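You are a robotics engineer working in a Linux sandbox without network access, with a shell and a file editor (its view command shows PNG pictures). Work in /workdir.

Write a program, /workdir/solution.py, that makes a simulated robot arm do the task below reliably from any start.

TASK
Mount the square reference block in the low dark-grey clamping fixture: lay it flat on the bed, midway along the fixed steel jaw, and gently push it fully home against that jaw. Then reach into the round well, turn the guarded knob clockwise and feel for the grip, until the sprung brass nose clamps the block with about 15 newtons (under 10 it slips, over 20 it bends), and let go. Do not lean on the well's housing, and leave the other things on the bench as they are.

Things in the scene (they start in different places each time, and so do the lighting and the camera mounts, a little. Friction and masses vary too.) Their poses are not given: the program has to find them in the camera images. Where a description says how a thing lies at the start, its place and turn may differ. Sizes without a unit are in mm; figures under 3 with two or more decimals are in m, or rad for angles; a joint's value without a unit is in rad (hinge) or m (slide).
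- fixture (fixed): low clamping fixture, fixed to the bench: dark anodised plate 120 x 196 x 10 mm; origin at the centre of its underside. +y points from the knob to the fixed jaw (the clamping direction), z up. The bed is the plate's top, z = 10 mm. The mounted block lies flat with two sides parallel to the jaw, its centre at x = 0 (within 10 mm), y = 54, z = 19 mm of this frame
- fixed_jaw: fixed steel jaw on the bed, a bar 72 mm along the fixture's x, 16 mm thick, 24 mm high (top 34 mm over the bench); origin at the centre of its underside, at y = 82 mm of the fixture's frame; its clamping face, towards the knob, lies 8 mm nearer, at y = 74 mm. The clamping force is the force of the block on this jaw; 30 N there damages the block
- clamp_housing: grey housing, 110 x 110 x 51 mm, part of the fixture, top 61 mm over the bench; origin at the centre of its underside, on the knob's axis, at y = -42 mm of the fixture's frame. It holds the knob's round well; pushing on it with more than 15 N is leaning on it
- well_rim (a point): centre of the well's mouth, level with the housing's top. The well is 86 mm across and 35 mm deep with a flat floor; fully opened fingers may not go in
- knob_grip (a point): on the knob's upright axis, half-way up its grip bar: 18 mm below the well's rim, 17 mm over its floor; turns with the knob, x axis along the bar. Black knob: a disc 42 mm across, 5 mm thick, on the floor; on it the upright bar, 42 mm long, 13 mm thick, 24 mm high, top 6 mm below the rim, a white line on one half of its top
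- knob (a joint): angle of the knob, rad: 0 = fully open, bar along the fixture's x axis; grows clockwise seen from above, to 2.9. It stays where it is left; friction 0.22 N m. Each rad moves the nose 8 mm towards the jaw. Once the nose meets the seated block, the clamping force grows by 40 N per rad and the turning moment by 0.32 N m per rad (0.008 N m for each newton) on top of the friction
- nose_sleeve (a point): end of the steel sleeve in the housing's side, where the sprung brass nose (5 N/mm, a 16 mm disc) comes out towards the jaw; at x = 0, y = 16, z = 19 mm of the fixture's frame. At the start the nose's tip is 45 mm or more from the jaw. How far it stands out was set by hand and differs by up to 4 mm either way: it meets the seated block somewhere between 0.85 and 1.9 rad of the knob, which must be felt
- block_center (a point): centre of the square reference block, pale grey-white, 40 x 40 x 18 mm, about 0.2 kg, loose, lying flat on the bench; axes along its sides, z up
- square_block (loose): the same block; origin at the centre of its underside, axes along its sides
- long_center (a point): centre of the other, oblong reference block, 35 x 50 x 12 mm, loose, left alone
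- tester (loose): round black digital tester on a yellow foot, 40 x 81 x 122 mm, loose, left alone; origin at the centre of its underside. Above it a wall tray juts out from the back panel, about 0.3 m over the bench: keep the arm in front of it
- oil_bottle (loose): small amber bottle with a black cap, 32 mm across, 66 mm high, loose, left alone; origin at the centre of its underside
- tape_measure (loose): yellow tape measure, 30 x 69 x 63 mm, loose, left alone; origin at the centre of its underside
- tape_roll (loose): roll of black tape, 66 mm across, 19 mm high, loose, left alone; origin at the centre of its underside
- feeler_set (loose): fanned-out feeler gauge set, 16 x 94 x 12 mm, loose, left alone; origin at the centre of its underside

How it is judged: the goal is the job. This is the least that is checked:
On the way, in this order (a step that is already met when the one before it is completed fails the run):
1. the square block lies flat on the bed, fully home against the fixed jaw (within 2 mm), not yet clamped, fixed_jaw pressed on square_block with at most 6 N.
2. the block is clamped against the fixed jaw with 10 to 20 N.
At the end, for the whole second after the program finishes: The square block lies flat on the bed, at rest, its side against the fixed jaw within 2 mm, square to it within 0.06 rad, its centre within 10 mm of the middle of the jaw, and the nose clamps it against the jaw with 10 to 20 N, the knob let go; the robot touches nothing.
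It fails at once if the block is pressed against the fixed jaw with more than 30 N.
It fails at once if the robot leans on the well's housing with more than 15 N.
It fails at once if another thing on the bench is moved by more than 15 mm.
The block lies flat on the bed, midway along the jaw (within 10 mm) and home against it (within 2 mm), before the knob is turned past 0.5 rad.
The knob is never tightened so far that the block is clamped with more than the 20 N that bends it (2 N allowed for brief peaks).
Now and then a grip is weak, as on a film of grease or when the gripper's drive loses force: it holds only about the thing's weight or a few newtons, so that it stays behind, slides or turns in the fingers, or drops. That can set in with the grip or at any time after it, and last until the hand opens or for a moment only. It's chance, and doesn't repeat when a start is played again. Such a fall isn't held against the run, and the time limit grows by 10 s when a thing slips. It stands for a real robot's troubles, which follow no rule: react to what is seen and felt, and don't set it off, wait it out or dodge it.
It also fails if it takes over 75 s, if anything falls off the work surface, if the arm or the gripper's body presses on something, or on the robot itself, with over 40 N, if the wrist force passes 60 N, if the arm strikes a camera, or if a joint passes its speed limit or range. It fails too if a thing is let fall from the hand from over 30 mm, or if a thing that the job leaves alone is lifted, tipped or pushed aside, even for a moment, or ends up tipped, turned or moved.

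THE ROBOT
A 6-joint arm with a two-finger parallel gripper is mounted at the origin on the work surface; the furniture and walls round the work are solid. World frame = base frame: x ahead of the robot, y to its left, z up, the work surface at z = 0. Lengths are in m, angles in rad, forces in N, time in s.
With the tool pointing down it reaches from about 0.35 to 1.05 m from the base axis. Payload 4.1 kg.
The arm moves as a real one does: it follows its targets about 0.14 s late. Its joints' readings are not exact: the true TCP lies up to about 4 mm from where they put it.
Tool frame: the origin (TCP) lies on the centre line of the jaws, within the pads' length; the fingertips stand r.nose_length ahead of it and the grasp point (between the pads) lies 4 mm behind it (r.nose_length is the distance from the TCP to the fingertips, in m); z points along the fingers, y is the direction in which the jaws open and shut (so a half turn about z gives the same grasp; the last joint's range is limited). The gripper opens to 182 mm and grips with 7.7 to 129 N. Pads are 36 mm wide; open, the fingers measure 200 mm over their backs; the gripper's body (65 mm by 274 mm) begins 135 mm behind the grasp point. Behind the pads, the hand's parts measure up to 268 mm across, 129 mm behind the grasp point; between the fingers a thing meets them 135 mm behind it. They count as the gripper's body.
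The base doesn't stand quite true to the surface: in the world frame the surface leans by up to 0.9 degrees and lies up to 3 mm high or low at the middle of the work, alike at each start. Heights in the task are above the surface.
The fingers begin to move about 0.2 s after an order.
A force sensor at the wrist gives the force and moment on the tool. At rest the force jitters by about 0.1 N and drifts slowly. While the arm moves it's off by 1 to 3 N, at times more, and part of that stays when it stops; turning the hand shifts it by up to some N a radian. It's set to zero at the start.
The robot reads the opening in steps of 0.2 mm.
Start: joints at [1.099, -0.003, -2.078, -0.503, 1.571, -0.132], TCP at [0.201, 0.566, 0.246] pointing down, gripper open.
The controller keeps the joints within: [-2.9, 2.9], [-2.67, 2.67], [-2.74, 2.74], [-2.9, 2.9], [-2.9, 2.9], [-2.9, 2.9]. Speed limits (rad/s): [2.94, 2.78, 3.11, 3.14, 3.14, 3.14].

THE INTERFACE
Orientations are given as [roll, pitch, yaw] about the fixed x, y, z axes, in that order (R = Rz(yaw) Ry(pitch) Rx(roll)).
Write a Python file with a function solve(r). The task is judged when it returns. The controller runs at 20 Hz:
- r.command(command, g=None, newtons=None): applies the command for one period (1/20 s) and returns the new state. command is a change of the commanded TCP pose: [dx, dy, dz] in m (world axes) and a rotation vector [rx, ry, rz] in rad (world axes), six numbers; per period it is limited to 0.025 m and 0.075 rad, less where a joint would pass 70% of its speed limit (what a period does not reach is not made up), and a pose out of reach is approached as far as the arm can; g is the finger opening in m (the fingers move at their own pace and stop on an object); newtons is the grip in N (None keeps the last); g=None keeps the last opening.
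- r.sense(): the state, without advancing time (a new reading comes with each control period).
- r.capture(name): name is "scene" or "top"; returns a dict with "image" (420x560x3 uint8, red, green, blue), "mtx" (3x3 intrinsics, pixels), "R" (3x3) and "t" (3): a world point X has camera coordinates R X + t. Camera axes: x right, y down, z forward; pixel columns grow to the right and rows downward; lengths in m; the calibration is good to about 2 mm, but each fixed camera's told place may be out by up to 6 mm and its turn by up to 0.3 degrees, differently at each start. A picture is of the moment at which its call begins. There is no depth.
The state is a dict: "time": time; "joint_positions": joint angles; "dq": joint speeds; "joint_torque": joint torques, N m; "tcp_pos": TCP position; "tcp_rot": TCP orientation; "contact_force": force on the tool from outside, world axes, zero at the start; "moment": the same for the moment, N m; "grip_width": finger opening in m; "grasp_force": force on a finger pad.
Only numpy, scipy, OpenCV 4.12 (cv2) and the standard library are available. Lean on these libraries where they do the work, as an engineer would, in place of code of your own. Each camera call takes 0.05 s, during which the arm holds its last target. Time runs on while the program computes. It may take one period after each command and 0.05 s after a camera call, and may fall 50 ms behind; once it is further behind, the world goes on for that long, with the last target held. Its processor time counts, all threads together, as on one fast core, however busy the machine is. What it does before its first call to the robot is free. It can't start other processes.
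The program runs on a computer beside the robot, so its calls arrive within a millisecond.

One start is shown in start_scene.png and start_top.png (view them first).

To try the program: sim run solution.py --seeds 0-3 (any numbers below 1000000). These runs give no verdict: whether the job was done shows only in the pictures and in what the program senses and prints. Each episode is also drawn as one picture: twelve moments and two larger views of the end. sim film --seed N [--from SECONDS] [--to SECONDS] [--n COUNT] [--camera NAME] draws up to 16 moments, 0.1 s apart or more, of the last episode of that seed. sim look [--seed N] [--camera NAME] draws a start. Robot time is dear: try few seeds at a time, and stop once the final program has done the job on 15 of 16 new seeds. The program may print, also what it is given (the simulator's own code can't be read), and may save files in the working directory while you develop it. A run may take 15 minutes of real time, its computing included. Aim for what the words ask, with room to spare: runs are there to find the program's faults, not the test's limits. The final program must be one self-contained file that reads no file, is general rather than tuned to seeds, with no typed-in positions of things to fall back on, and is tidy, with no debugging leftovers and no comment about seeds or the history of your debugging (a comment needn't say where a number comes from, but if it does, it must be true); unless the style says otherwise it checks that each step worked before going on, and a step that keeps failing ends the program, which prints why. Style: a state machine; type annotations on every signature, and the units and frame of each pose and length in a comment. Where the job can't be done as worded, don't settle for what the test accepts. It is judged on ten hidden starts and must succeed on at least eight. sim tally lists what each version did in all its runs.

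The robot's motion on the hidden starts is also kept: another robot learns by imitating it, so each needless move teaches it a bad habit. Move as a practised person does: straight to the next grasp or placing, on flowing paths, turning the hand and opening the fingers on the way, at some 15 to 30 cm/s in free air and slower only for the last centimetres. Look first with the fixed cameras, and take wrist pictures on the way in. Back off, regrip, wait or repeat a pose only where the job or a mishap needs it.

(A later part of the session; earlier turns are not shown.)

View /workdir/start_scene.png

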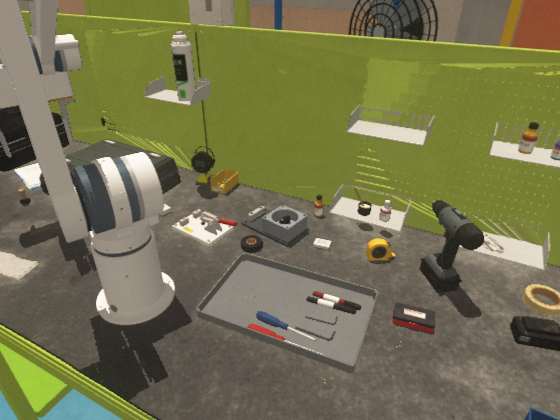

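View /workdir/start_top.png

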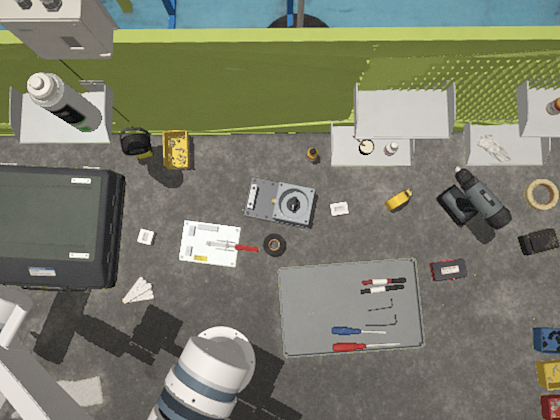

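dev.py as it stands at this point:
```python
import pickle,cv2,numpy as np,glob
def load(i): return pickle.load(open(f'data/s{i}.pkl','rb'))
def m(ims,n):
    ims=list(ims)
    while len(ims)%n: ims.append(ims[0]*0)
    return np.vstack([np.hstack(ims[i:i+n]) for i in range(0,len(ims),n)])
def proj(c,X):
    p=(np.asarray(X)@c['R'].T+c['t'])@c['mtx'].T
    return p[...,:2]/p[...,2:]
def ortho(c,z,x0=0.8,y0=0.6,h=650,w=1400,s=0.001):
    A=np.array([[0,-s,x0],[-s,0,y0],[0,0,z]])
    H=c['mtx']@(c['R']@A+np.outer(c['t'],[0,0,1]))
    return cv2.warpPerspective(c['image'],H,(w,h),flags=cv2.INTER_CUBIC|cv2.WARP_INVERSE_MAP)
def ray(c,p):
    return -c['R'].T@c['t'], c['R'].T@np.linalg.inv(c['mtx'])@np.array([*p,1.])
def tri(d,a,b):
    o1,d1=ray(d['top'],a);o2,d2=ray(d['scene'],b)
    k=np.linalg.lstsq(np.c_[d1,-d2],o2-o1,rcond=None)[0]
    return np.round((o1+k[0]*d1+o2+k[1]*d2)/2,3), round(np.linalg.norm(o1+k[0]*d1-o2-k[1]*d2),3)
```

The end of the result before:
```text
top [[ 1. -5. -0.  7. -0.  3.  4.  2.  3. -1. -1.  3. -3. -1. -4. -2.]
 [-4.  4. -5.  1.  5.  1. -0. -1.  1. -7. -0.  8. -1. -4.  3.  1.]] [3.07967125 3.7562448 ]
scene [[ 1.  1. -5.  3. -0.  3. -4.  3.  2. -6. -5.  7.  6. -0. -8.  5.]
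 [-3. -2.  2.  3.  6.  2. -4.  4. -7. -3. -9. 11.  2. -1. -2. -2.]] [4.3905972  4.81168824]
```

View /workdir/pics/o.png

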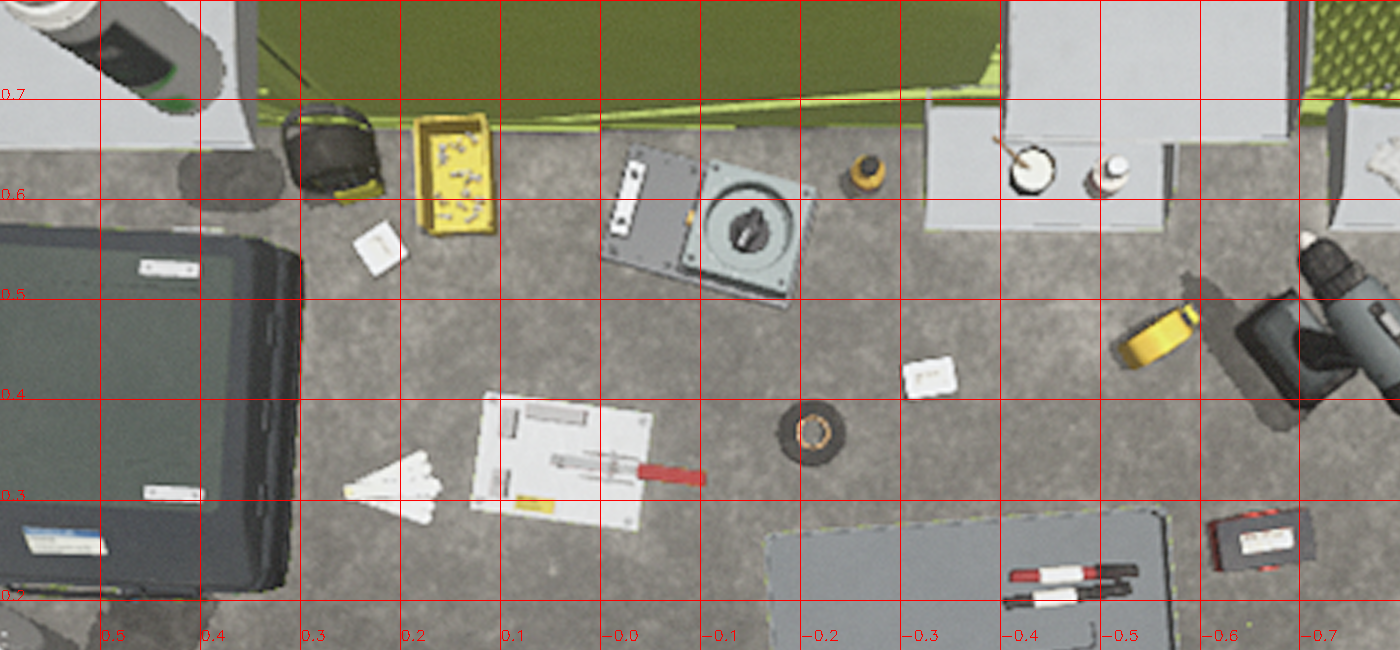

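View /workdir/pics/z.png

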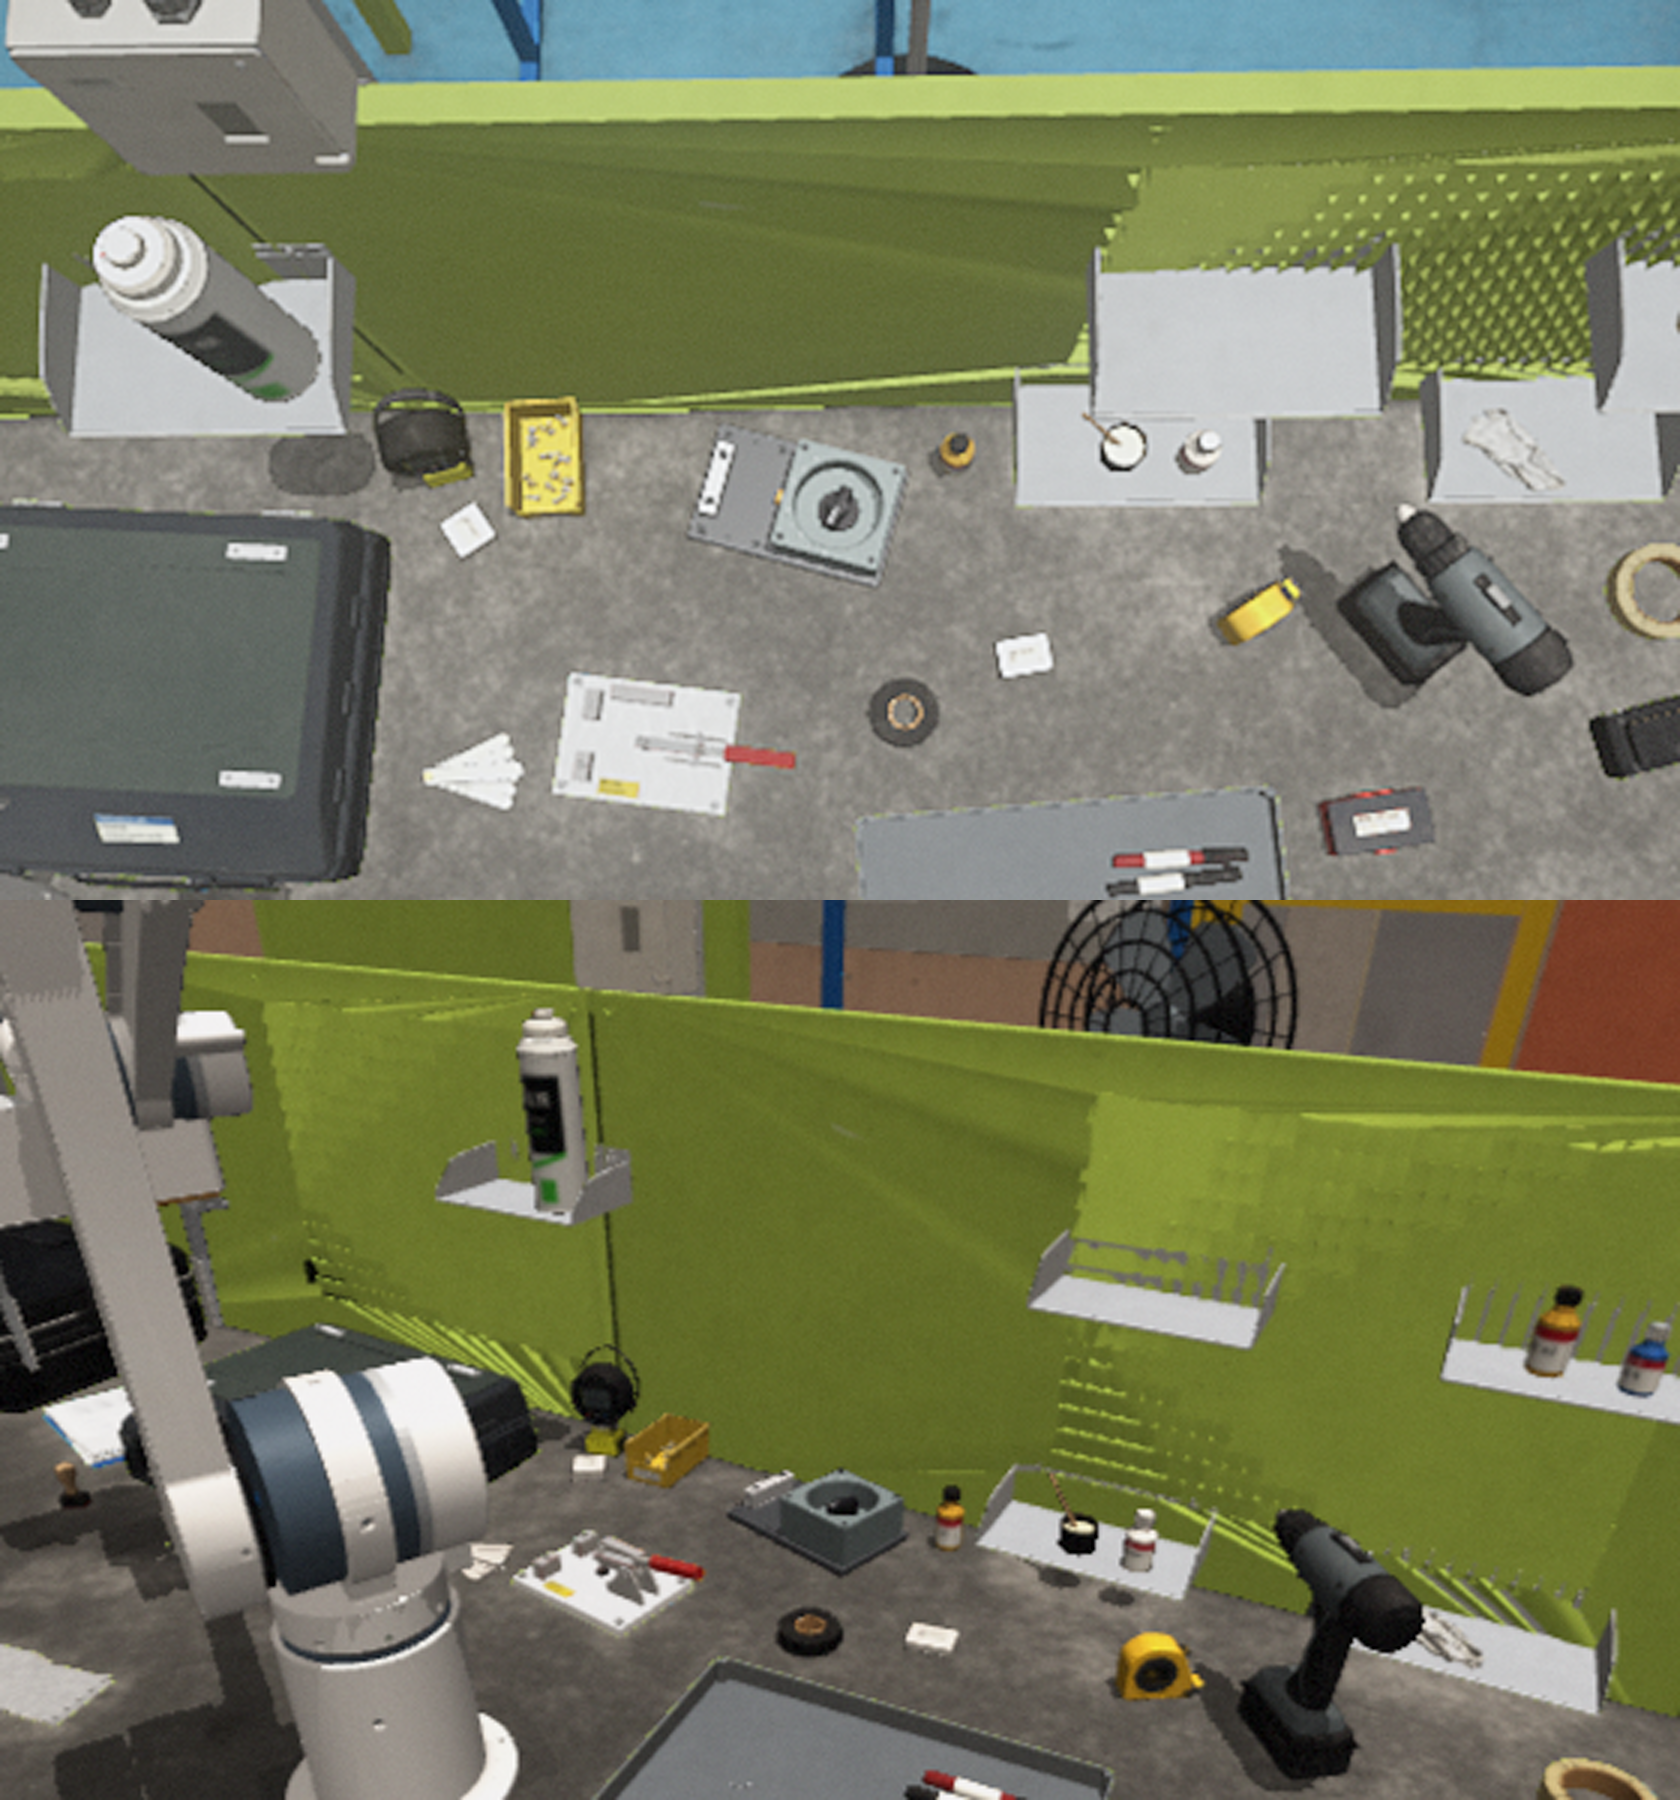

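```bash
cd /workdir; python3 - <<'E'
from dev import *
d=load(15)
def T(n,a,b): print(n,tri(d,((a[0]+.5)/3-.5,(a[1]+.5)/3-.5),((b[0]+.5)/3-.5,(b[1]-900+.5)/3-.5)))
T('hi tray L front-right',(345,432),(572,1221))
T('hi tray L front-left',(73,434),(438,1197))
T('hi tray L back top',(328,250),(630,1152))
T('hi tray R front-left',(1093,416),(1031,1306))
T('hi tray R front-right',(1380,411),(1252,1346))
T('hi tray R back-left',(1100,268),(1068,1275))
T('hi tray R back-left top',(1098,250),(1066,1234))
T('low tray front-left',(1017,505),(978,1546))
T('low tray front-right',(1258,502),(1186,1596))
T('low tray back-left top',(1017,372),(1015,1466))
T('toolbox latch',(256,551),(333,1330))
T('drill tip',(1405,512),(1285,1518))
T('bottle',(958,444),(952,1492))
T('housing corner',(880,565),(841,1522))
E
cat > exp1.py <<'E'
import numpy as np, pickle
from scipy.spatial.transform import Rotation as Ro
def solve(r):
    s=r.sense(); P=s['tcp_pos'].copy(); R=Ro.from_euler('xyz',s['tcp_rot'])
    log=[]; pics=[]
    def go(p,yaw,T,g=None,stop=None):
        nonlocal P,R
        p=np.array(p); P0=P.copy(); R0=R; w=(Ro.from_euler('xyz',[np.pi,0,yaw])*R0.inv()).as_rotvec()
        n=int(T*20); f0=r.sense()['contact_force']
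        for i in range(1,n+1):
            u=i/n; u=u if stop else u*u*(3-2*u)
            Pn=P0+(p-P0)*u; Rn=Ro.from_rotvec(w*u)*R0
            s=r.command(np.r_[Pn-P,(Rn*R.inv()).as_rotvec()],g); P,R=Pn,Rn
            log.append(dict(s,P=P.copy()))
            if stop and np.linalg.norm(s['contact_force']-f0)>stop: print('hit',s['time'],s['tcp_pos'],P,s['contact_force']-f0); break
    def snap():
        go(P,R.as_euler('xyz')[2],.5); pics.append(dict(s=r.sense(),**{n:r.capture(n) for n in('top','scene')}))
    go([.42,.1,.2],1.57,2.5,.07); snap()
    go([.46,-.1,.09],0,2.,.07); snap()
    go([.50,-.1,.09],1.57,2.,.036); snap()
    go([.52,-.1,.09],1.57,.5); go(P,1.57,.4)
    go([.62,-.1,.09],1.57,7,stop=5); go(P-[.01,0,0],1.57,.5); snap()
    go([.45,-.3,.09],1.57,1.5); go([.42,-.33,.02],1.57,1); snap()
    go([.42,-.33,-.01],1.57,3,stop=4); go(P,1.57,.6); go(P+[0,0,.02],1.57,.6)
    pickle.dump((log,pics),open('data/exp1.pkl','wb'))
E
sim run exp1.py --seeds 6
```

```text
hi tray L front-right (array([0.567, 0.215, 0.337]), np.float64(0.01))
hi tray L front-left (array([0.567, 0.425, 0.338]), np.float64(0.008))
hi tray L back top (array([0.689, 0.212, 0.392]), np.float64(0.008))
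hi tray R front-left (array([ 0.575, -0.356,  0.328]), np.float64(0.01))
hi tray R front-right (array([ 0.576, -0.573,  0.326]), np.float64(0.009))
hi tray R back-left (array([ 0.691, -0.361,  0.327]), np.float64(0.003))
hi tray R back-left top (array([ 0.688, -0.353,  0.371]), np.float64(0.005))
low tray front-left (array([ 0.567, -0.326,  0.04 ]), np.float64(0.008))
low tray front-right (array([ 0.567, -0.558,  0.045]), np.float64(0.012))
low tray back-left top (array([ 0.685, -0.324,  0.088]), np.float64(0.007))
toolbox latch (array([0.445, 0.399, 0.203]), np.float64(0.149))
drill tip (array([ 0.526, -0.641,  0.185]), np.float64(0.006))
bottle (array([ 0.621, -0.269,  0.069]), np.float64(0.01))
housing corner (array([ 0.503, -0.189,  0.067]), np.float64(0.002))
seed 6: ran (18.9 s)
  peaks (forces smoothed over 0.04 s; joint_speed as a share of its limit): {'wrist_N': 29.87, 'joint_speed': 0.37}
  printed:
    hit 11.7 [ 0.55383621 -0.09952575  0.09059217] [ 0.55571429 -0.1         0.09      ] [-33.82892219  -0.15719293   9.67251533]
    hit 16.4 [ 0.42016494 -0.32990784  0.01732156] [ 0.42  -0.33   0.015] [-2.49216229  1.87217123  9.89337346]
seed 6 drawn, picture: /workdir/pics/film_19_6.png
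1 run
```

View /workdir/pics/film_19_6.png

```bash
cd /workdir; python3 - <<'E'
from dev import *
np.set_printoptions(precision=4,suppress=True,linewidth=200)
log,pics=pickle.load(open('data/exp1.pkl','rb'))
ims=[]
for p in pics:
    for n in ('top','scene'):
        c=p[n]; u=proj(c,p['s']['tcp_pos']+[0,0,.08]).astype(int); u0=proj(c,p['s']['tcp_pos'])
        im=cv2.resize(cv2.getRectSubPix(c['image'],(160,160),(float(u[0])+.5,float(u[1])+.5)),None,fx=3,fy=3,interpolation=cv2.INTER_CUBIC)[:,:,::-1].copy()
        cv2.circle(im,tuple(((u0-u+79.5)*3).astype(int)),2,(0,0,255),-1)
        ims.append(im)
cv2.imwrite('pics/z.png',m(ims,4))
for i,s in enumerate(log):
    if i%6==0 or 11.3<s['time']<12.3 or 16<s['time']<17.2: print('%.2f'%s['time'],s['P'],s['tcp_pos'],s['contact_force'].round(2),s['moment'].round(3),s['grip_width'])
E
```

View /workdir/pics/z.png

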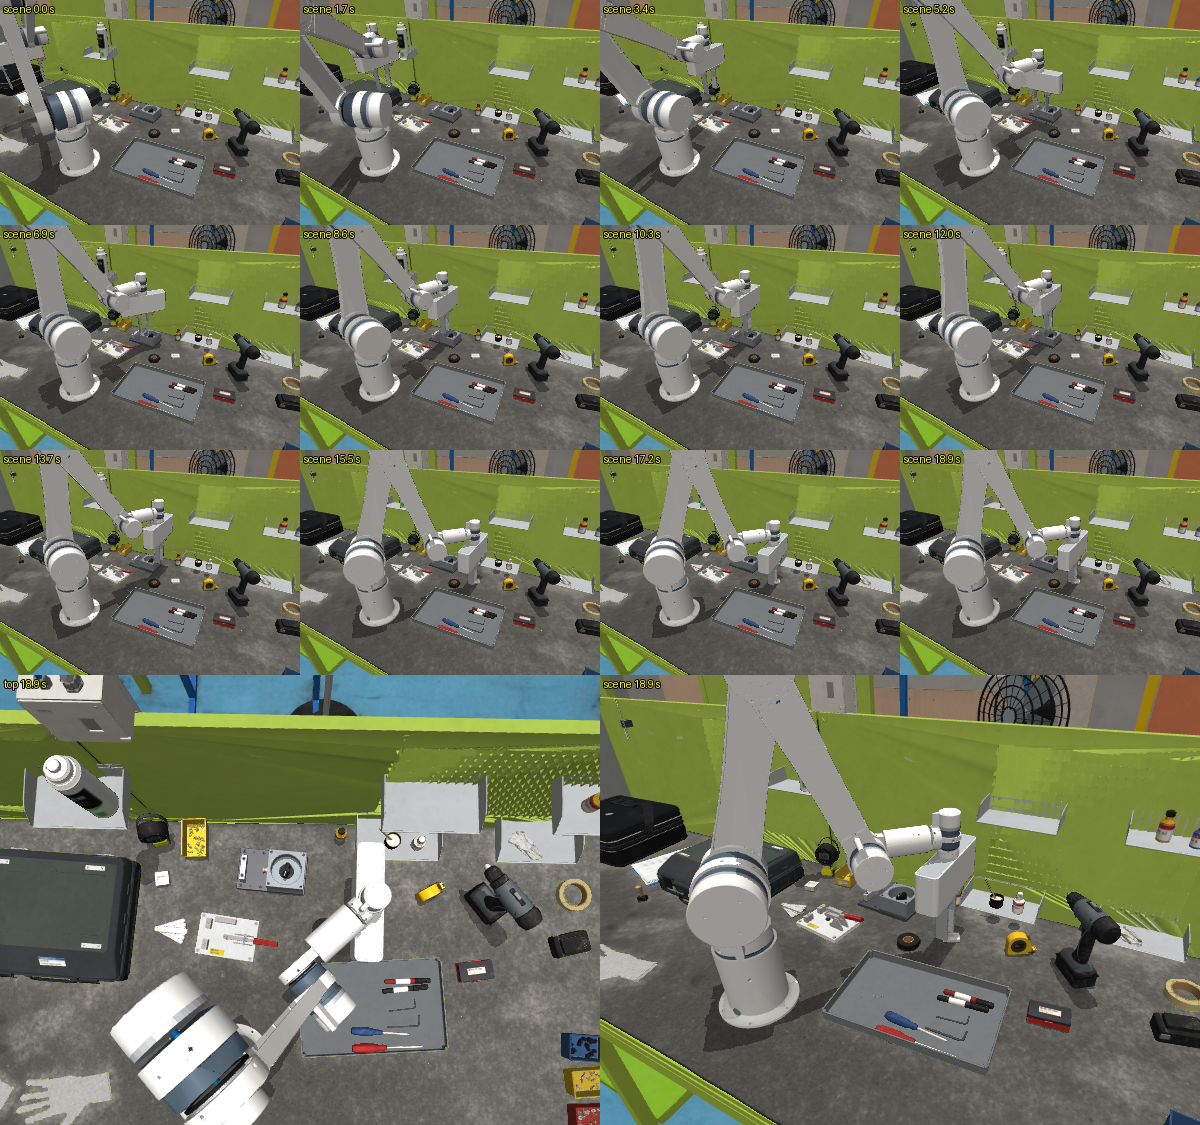

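```text
0.05 [0.2006 0.5645 0.2457] [0.2003 0.5651 0.2458] [-0.16  0.02  0.05] [ 0.01  -0.012  0.   ] 0.182259
0.35 [0.212  0.5403 0.2433] [0.2038 0.558  0.2477] [-0.07  1.26  0.56] [ 0.102  0.043 -0.007] 0.155001
0.65 [0.2372 0.4871 0.2381] [0.2244 0.5135 0.2418] [-0.21  0.6  -0.19] [ 0.047  0.017 -0.01 ] 0.080619
0.95 [0.2714 0.4147 0.231 ] [0.2552 0.4491 0.2358] [-0.53  1.35 -0.68] [ 0.029  0.04  -0.001] 0.069993
1.25 [0.3102 0.3325 0.2229] [0.2945 0.3723 0.2303] [ 1.   -0.36  0.29] [0.031 0.008 0.005] 0.069993
1.55 [0.3489 0.2504 0.2148] [0.3342 0.2888 0.2222] [ 0.95 -0.44  1.26] [-0.012  0.012 -0.013] 0.069993
1.85 [0.3832 0.178  0.2077] [0.3698 0.21   0.2133] [-0.27 -0.16  0.6 ] [-0.028 -0.003  0.002] 0.069993
2.15 [0.4083 0.1248 0.2024] [0.399  0.1465 0.209 ] [0.22 0.08 0.06] [-0.056  0.011  0.005] 0.069993
2.45 [0.4197 0.1006 0.2001] [0.4151 0.1077 0.2028] [-0.25 -0.52  0.19] [-0.058 -0.016 -0.001] 0.069993
2.75 [0.42 0.1  0.2 ] [0.4175 0.0999 0.1984] [-0.17  0.17  0.21] [0.016 0.009 0.003] 0.069993
3.15 [0.4201 0.0996 0.1998] [0.4198 0.1001 0.2004] [-0.14  0.27  0.15] [ 0.004  0.013 -0.016] 0.069993
3.45 [0.4232 0.0838 0.1911] [0.4252 0.0939 0.2009] [-0.58  0.68  0.52] [ 0.042  0.051 -0.008] 0.069993
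3.75 [0.4299 0.0504 0.1727] [0.4325 0.0671 0.1881] [-0.28 -0.17 -0.03] [ 0.025  0.051 -0.006] 0.069993
4.05 [0.4385 0.0075 0.1491] [0.4408 0.0272 0.1662] [-0.3   0.18  0.18] [0.006 0.022 0.002] 0.069993
4.35 [ 0.4473 -0.0367  0.1248] [ 0.4498 -0.0179  0.1413] [0.16 0.97 0.24] [0.001 0.023 0.001] 0.069993
4.65 [ 0.4548 -0.0742  0.1042] [ 0.4572 -0.0596  0.1174] [-0.08 -0.42  0.45] [-0.039  0.023 -0.007] 0.069993
4.95 [ 0.4594 -0.0968  0.0918] [ 0.458  -0.0882  0.0966] [ 0.04 -0.31 -0.19] [-0.038  0.006 -0.009] 0.069993
5.25 [ 0.46 -0.1   0.09] [ 0.4597 -0.0991  0.0902] [-0.04 -0.61 -0.21] [-0.023 -0.008 -0.015] 0.069993
5.55 [ 0.46 -0.1   0.09] [ 0.4602 -0.0993  0.0906] [-0.21 -0.05  0.23] [0.023 0.023 0.001] 0.069993
5.95 [ 0.4617 -0.1     0.09  ] [ 0.4608 -0.0996  0.091 ] [-0.16  0.28 -0.13] [0.004 0.046 0.001] 0.06468
6.25 [ 0.4674 -0.1     0.09  ] [ 0.4652 -0.1013  0.0916] [-0.25  0.14  0.71] [0.015 0.03  0.001] 0.036036
6.55 [ 0.4755 -0.1     0.09  ] [ 0.4724 -0.1042  0.0921] [-0.35 -0.59  0.18] [ 0.02   0.041 -0.005] 0.036036
6.85 [ 0.4845 -0.1     0.09  ] [ 0.4817 -0.106   0.0927] [-0.11  0.28  0.37] [0.013 0.015 0.002] 0.036036
7.15 [ 0.4926 -0.1     0.09  ] [ 0.4913 -0.1065  0.0935] [-0.07 -0.13  0.25] [-0.006  0.015 -0.   ] 0.036036
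7.45 [ 0.4983 -0.1     0.09  ] [ 0.4984 -0.1065  0.0936] [-0.44  0.25  0.28] [ 0.015  0.035 -0.009] 0.036036
7.75 [ 0.5  -0.1   0.09] [ 0.5018 -0.1062  0.0933] [ 0.06 -0.29  0.31] [-0.027  0.011  0.008] 0.036036
8.05 [ 0.5  -0.1   0.09] [ 0.5008 -0.101   0.0914] [-0.24  0.1   0.17] [0.012 0.022 0.001] 0.036036
8.45 [ 0.5043 -0.1     0.09  ] [ 0.5005 -0.0994  0.0906] [-0.68  0.12  0.09] [ 0.007  0.075 -0.014] 0.036036
8.75 [ 0.5194 -0.1     0.09  ] [ 0.5145 -0.0996  0.0907] [-0.2   0.03  0.56] [-0.024 -0.028 -0.011] 0.036036
9.05 [ 0.52 -0.1   0.09] [ 0.5202 -0.0994  0.0904] [-0.33 -0.06  0.3 ] [-0.005  0.012 -0.01 ] 0.036036
9.35 [ 0.5221 -0.1     0.09  ] [ 0.5202 -0.0994  0.0903] [-0.69  0.22 -0.66] [ 0.012  0.078 -0.019] 0.036036
9.65 [ 0.5264 -0.1     0.09  ] [ 0.525  -0.0995  0.091 ] [-0.2   0.31  0.  ] [ 0.004 -0.009 -0.008] 0.036036
9.95 [ 0.5307 -0.1     0.09  ] [ 0.5291 -0.0994  0.0907] [-0.4   0.   -0.21] [0.015 0.007 0.001] 0.036036
10.25 [ 0.535 -0.1    0.09 ] [ 0.5334 -0.0995  0.0907] [-0.42  0.1   0.18] [-0.006  0.012  0.001] 0.036036
10.55 [ 0.5393 -0.1     0.09  ] [ 0.5377 -0.0995  0.0907] [-0.31  0.22  0.2 ] [ 0.004  0.017 -0.007] 0.036036
10.85 [ 0.5436 -0.1     0.09  ] [ 0.542  -0.0995  0.0907] [-0.38  0.01  0.27] [0.001 0.001 0.003] 0.036036
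11.15 [ 0.5479 -0.1     0.09  ] [ 0.5462 -0.0995  0.0907] [-0.22 -0.01 -0.05] [ 0.007  0.014 -0.005] 0.036036
11.35 [ 0.5507 -0.1     0.09  ] [ 0.5491 -0.0995  0.0907] [-0.24  0.05  0.11] [-0.02   0.007  0.008] 0.036036
11.40 [ 0.5514 -0.1     0.09  ] [ 0.5498 -0.0995  0.0907] [-0.46  0.04  0.18] [-0.017  0.014  0.005] 0.036036
11.45 [ 0.5521 -0.1     0.09  ] [ 0.5505 -0.0995  0.0907] [-0.37 -0.18  0.02] [-0.014  0.019 -0.006] 0.036036
11.50 [ 0.5529 -0.1     0.09  ] [ 0.5512 -0.0995  0.0907] [-0.37 -0.01 -0.18] [ 0.003  0.011 -0.001] 0.036036
11.55 [ 0.5536 -0.1     0.09  ] [ 0.552  -0.0995  0.0907] [-0.21  0.03  0.38] [-0.002 -0.004  0.005] 0.036036
11.60 [ 0.5543 -0.1     0.09  ] [ 0.5527 -0.0996  0.0907] [-0.47  0.04 -0.02] [-0.003  0.013  0.003] 0.036036
11.65 [ 0.555 -0.1    0.09 ] [ 0.5534 -0.0995  0.0907] [-0.38 -0.15  0.05] [-0.017 -0.007 -0.014] 0.036036
11.70 [ 0.5557 -0.1     0.09  ] [ 0.5538 -0.0995  0.0906] [-34.26  -0.04   9.7 ] [0.075 2.653 0.31 ] 0.036036
11.75 [ 0.5554 -0.1     0.09  ] [ 0.5535 -0.0996  0.0899] [-24.74  -0.49   6.17] [0.003 1.858 0.21 ] 0.036036
11.80 [ 0.5547 -0.1     0.09  ] [ 0.5533 -0.0995  0.0894] [-31.04  -0.22   8.08] [0.054 2.238 0.362] 0.036036
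11.85 [ 0.5536 -0.1     0.09  ] [ 0.5532 -0.0995  0.0893] [-27.56  -0.23   6.62] [0.041 2.051 0.324] 0.036036
11.90 [ 0.5522 -0.1     0.09  ] [ 0.5532 -0.0995  0.0893] [-27.9   -0.22   6.2 ] [0.011 2.063 0.298] 0.036036
11.95 [ 0.5507 -0.1     0.09  ] [ 0.5532 -0.0995  0.0893] [-27.43  -0.43   6.16] [0.035 2.059 0.298] 0.036036
12.00 [ 0.5492 -0.1     0.09  ] [ 0.5532 -0.0995  0.0893] [-27.8   -0.42   6.21] [0.021 2.066 0.3  ] 0.036036
12.05 [ 0.5479 -0.1     0.09  ] [ 0.5532 -0.0995  0.0893] [-15.82  -0.9   -4.08] [-0.143  2.161  0.073] 0.036036
12.10 [ 0.5468 -0.1     0.09  ] [ 0.5533 -0.0994  0.0897] [0.13 0.16 0.14] [ 0.008 -0.054 -0.017] 0.036036
12.15 [ 0.546 -0.1    0.09 ] [ 0.5528 -0.0992  0.0901] [ 0.63 -0.34  0.53] [-0.025 -0.069 -0.006] 0.036036
12.20 [ 0.5457 -0.1     0.09  ] [ 0.5516 -0.0988  0.0903] [ 0.21 -0.16  0.44] [-0.03  -0.044 -0.017] 0.036036
12.25 [ 0.5457 -0.1     0.09  ] [ 0.5497 -0.0982  0.09  ] [-0.15 -0.37  0.06] [ 0.012  0.004 -0.004] 0.036036
12.35 [ 0.5457 -0.1     0.09  ] [ 0.5471 -0.0974  0.0898] [-0.39 -0.31  0.3 ] [-0.004  0.032 -0.   ] 0.036036
12.65 [ 0.5457 -0.1     0.09  ] [ 0.5465 -0.0972  0.0906] [-0.19 -0.23  0.5 ] [-0.009 -0.008 -0.005] 0.036036
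13.05 [ 0.5386 -0.1148  0.09  ] [ 0.5439 -0.1038  0.0907] [ 0.85  0.78 -0.4 ] [ 0.085 -0.04  -0.006] 0.036036
13.35 [ 0.5165 -0.1609  0.09  ] [ 0.5273 -0.1385  0.0907] [-0.08 -0.02 -0.16] [ 0.038 -0.011  0.   ] 0.036036
13.65 [ 0.4883 -0.2199  0.09  ] [ 0.5007 -0.1939  0.0909] [ 0.05  0.16 -0.4 ] [ 0.012 -0.007 -0.002] 0.036036
13.95 [ 0.4632 -0.2724  0.09  ] [ 0.4727 -0.2511  0.0908] [-0.61 -0.18 -0.05] [-0.031  0.017 -0.003] 0.036036
14.25 [ 0.4503 -0.2993  0.09  ] [ 0.451  -0.2894  0.0904] [-0.85 -0.59 -0.16] [-0.025  0.095 -0.007] 0.036036
14.55 [ 0.4453 -0.3047  0.0791] [ 0.4486 -0.301   0.0879] [-0.4   0.58  0.3 ] [0.063 0.028 0.006] 0.036036
14.85 [ 0.4328 -0.3172  0.0498] [ 0.4417 -0.3138  0.0662] [-0.66  0.28  0.  ] [ 0.029  0.002 -0.005] 0.036036
15.15 [ 0.4218 -0.3282  0.0243] [ 0.4281 -0.326   0.0354] [ 0.22  0.36 -0.02] [-0.033  0.003  0.002] 0.036036
15.45 [ 0.42 -0.33  0.02] [ 0.4202 -0.3299  0.0205] [-0.42  0.12 -0.24] [-0.001  0.035  0.003] 0.036036
15.75 [ 0.42 -0.33  0.02] [ 0.4201 -0.3298  0.0206] [-0.12  0.11  0.19] [0.005 0.021 0.009] 0.036036
16.05 [ 0.42   -0.33    0.0185] [ 0.4201 -0.3299  0.0206] [-0.18  0.19  0.37] [-0.001  0.002  0.005] 0.036036
16.10 [ 0.42  -0.33   0.018] [ 0.4205 -0.3303  0.021 ] [-0.36  0.27  0.59] [ 0.006 -0.016 -0.002] 0.036036
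16.15 [ 0.42   -0.33    0.0175] [ 0.4206 -0.3304  0.0209] [-0.41  0.32  0.38] [-0.008 -0.006 -0.008] 0.036036
16.20 [ 0.42  -0.33   0.017] [ 0.4206 -0.3304  0.0203] [-0.22 -0.07  0.39] [ 0.012  0.004 -0.003] 0.036036
16.25 [ 0.42   -0.33    0.0165] [ 0.4205 -0.3302  0.0196] [-0.22  0.11  0.45] [ 0.006  0.005 -0.003] 0.036036
16.30 [ 0.42  -0.33   0.016] [ 0.4203 -0.33    0.0187] [-0.25 -0.15  0.04] [ 0.006 -0.008 -0.007] 0.036036
16.35 [ 0.42   -0.33    0.0155] [ 0.4202 -0.33    0.018 ] [-0.46  0.22  0.13] [ 0.005  0.007 -0.001] 0.036036
16.40 [ 0.42  -0.33   0.015] [ 0.4202 -0.3299  0.0173] [-2.56  2.06  9.82] [0.569 0.333 0.041] 0.036036
16.45 [ 0.42  -0.33   0.015] [ 0.4206 -0.3303  0.0173] [-1.35  1.53 13.69] [0.541 0.077 0.024] 0.036036
16.50 [ 0.42  -0.33   0.015] [ 0.4208 -0.3306  0.0171] [-2.4   2.45 18.5 ] [0.768 0.124 0.045] 0.036036
16.55 [ 0.42  -0.33   0.015] [ 0.421  -0.3308  0.0172] [-2.11  2.49 19.72] [0.801 0.117 0.062] 0.036036
16.60 [ 0.42  -0.33   0.015] [ 0.4211 -0.3309  0.0172] [-2.13  2.63 18.87] [0.797 0.123 0.059] 0.036036
16.65 [ 0.42  -0.33   0.015] [ 0.4211 -0.3309  0.0172] [-2.16  2.52 18.47] [0.808 0.128 0.054] 0.036036
16.70 [ 0.42  -0.33   0.015] [ 0.4211 -0.3308  0.0172] [-2.26  2.64 18.16] [0.826 0.157 0.056] 0.036036
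16.75 [ 0.42  -0.33   0.015] [ 0.4211 -0.3308  0.0172] [-2.31  2.64 18.36] [0.832 0.144 0.061] 0.036036
16.80 [ 0.42  -0.33   0.015] [ 0.4211 -0.3309  0.0172] [-2.48  2.83 18.37] [0.814 0.179 0.057] 0.036036
16.85 [ 0.42  -0.33   0.015] [ 0.4211 -0.3308  0.0172] [-2.22  2.87 18.47] [0.842 0.163 0.042] 0.036036
16.90 [ 0.42  -0.33   0.015] [ 0.4211 -0.3308  0.0172] [-2.35  2.53 18.38] [0.83  0.17  0.047] 0.036036
16.95 [ 0.42  -0.33   0.015] [ 0.4211 -0.3308  0.0172] [-2.45  2.96 18.38] [0.836 0.169 0.048] 0.036036
17.00 [ 0.42  -0.33   0.015] [ 0.4211 -0.3308  0.0172] [-2.27  2.79 18.34] [0.829 0.155 0.055] 0.036036
17.05 [ 0.42   -0.33    0.0154] [ 0.4211 -0.3309  0.0172] [-2.37  2.91 18.44] [0.822 0.171 0.062] 0.036036
17.10 [ 0.42   -0.33    0.0165] [ 0.421  -0.3308  0.0172] [-2.34  2.79 18.11] [0.848 0.182 0.066] 0.036036
17.15 [ 0.42   -0.33    0.0181] [ 0.4211 -0.3309  0.0172] [-2.4   2.87 18.18] [0.836 0.166 0.055] 0.036036
17.35 [ 0.42   -0.33    0.0275] [ 0.4195 -0.3292  0.0189] [-0.51  0.6  -1.06] [0.036 0.014 0.001] 0.036036
```

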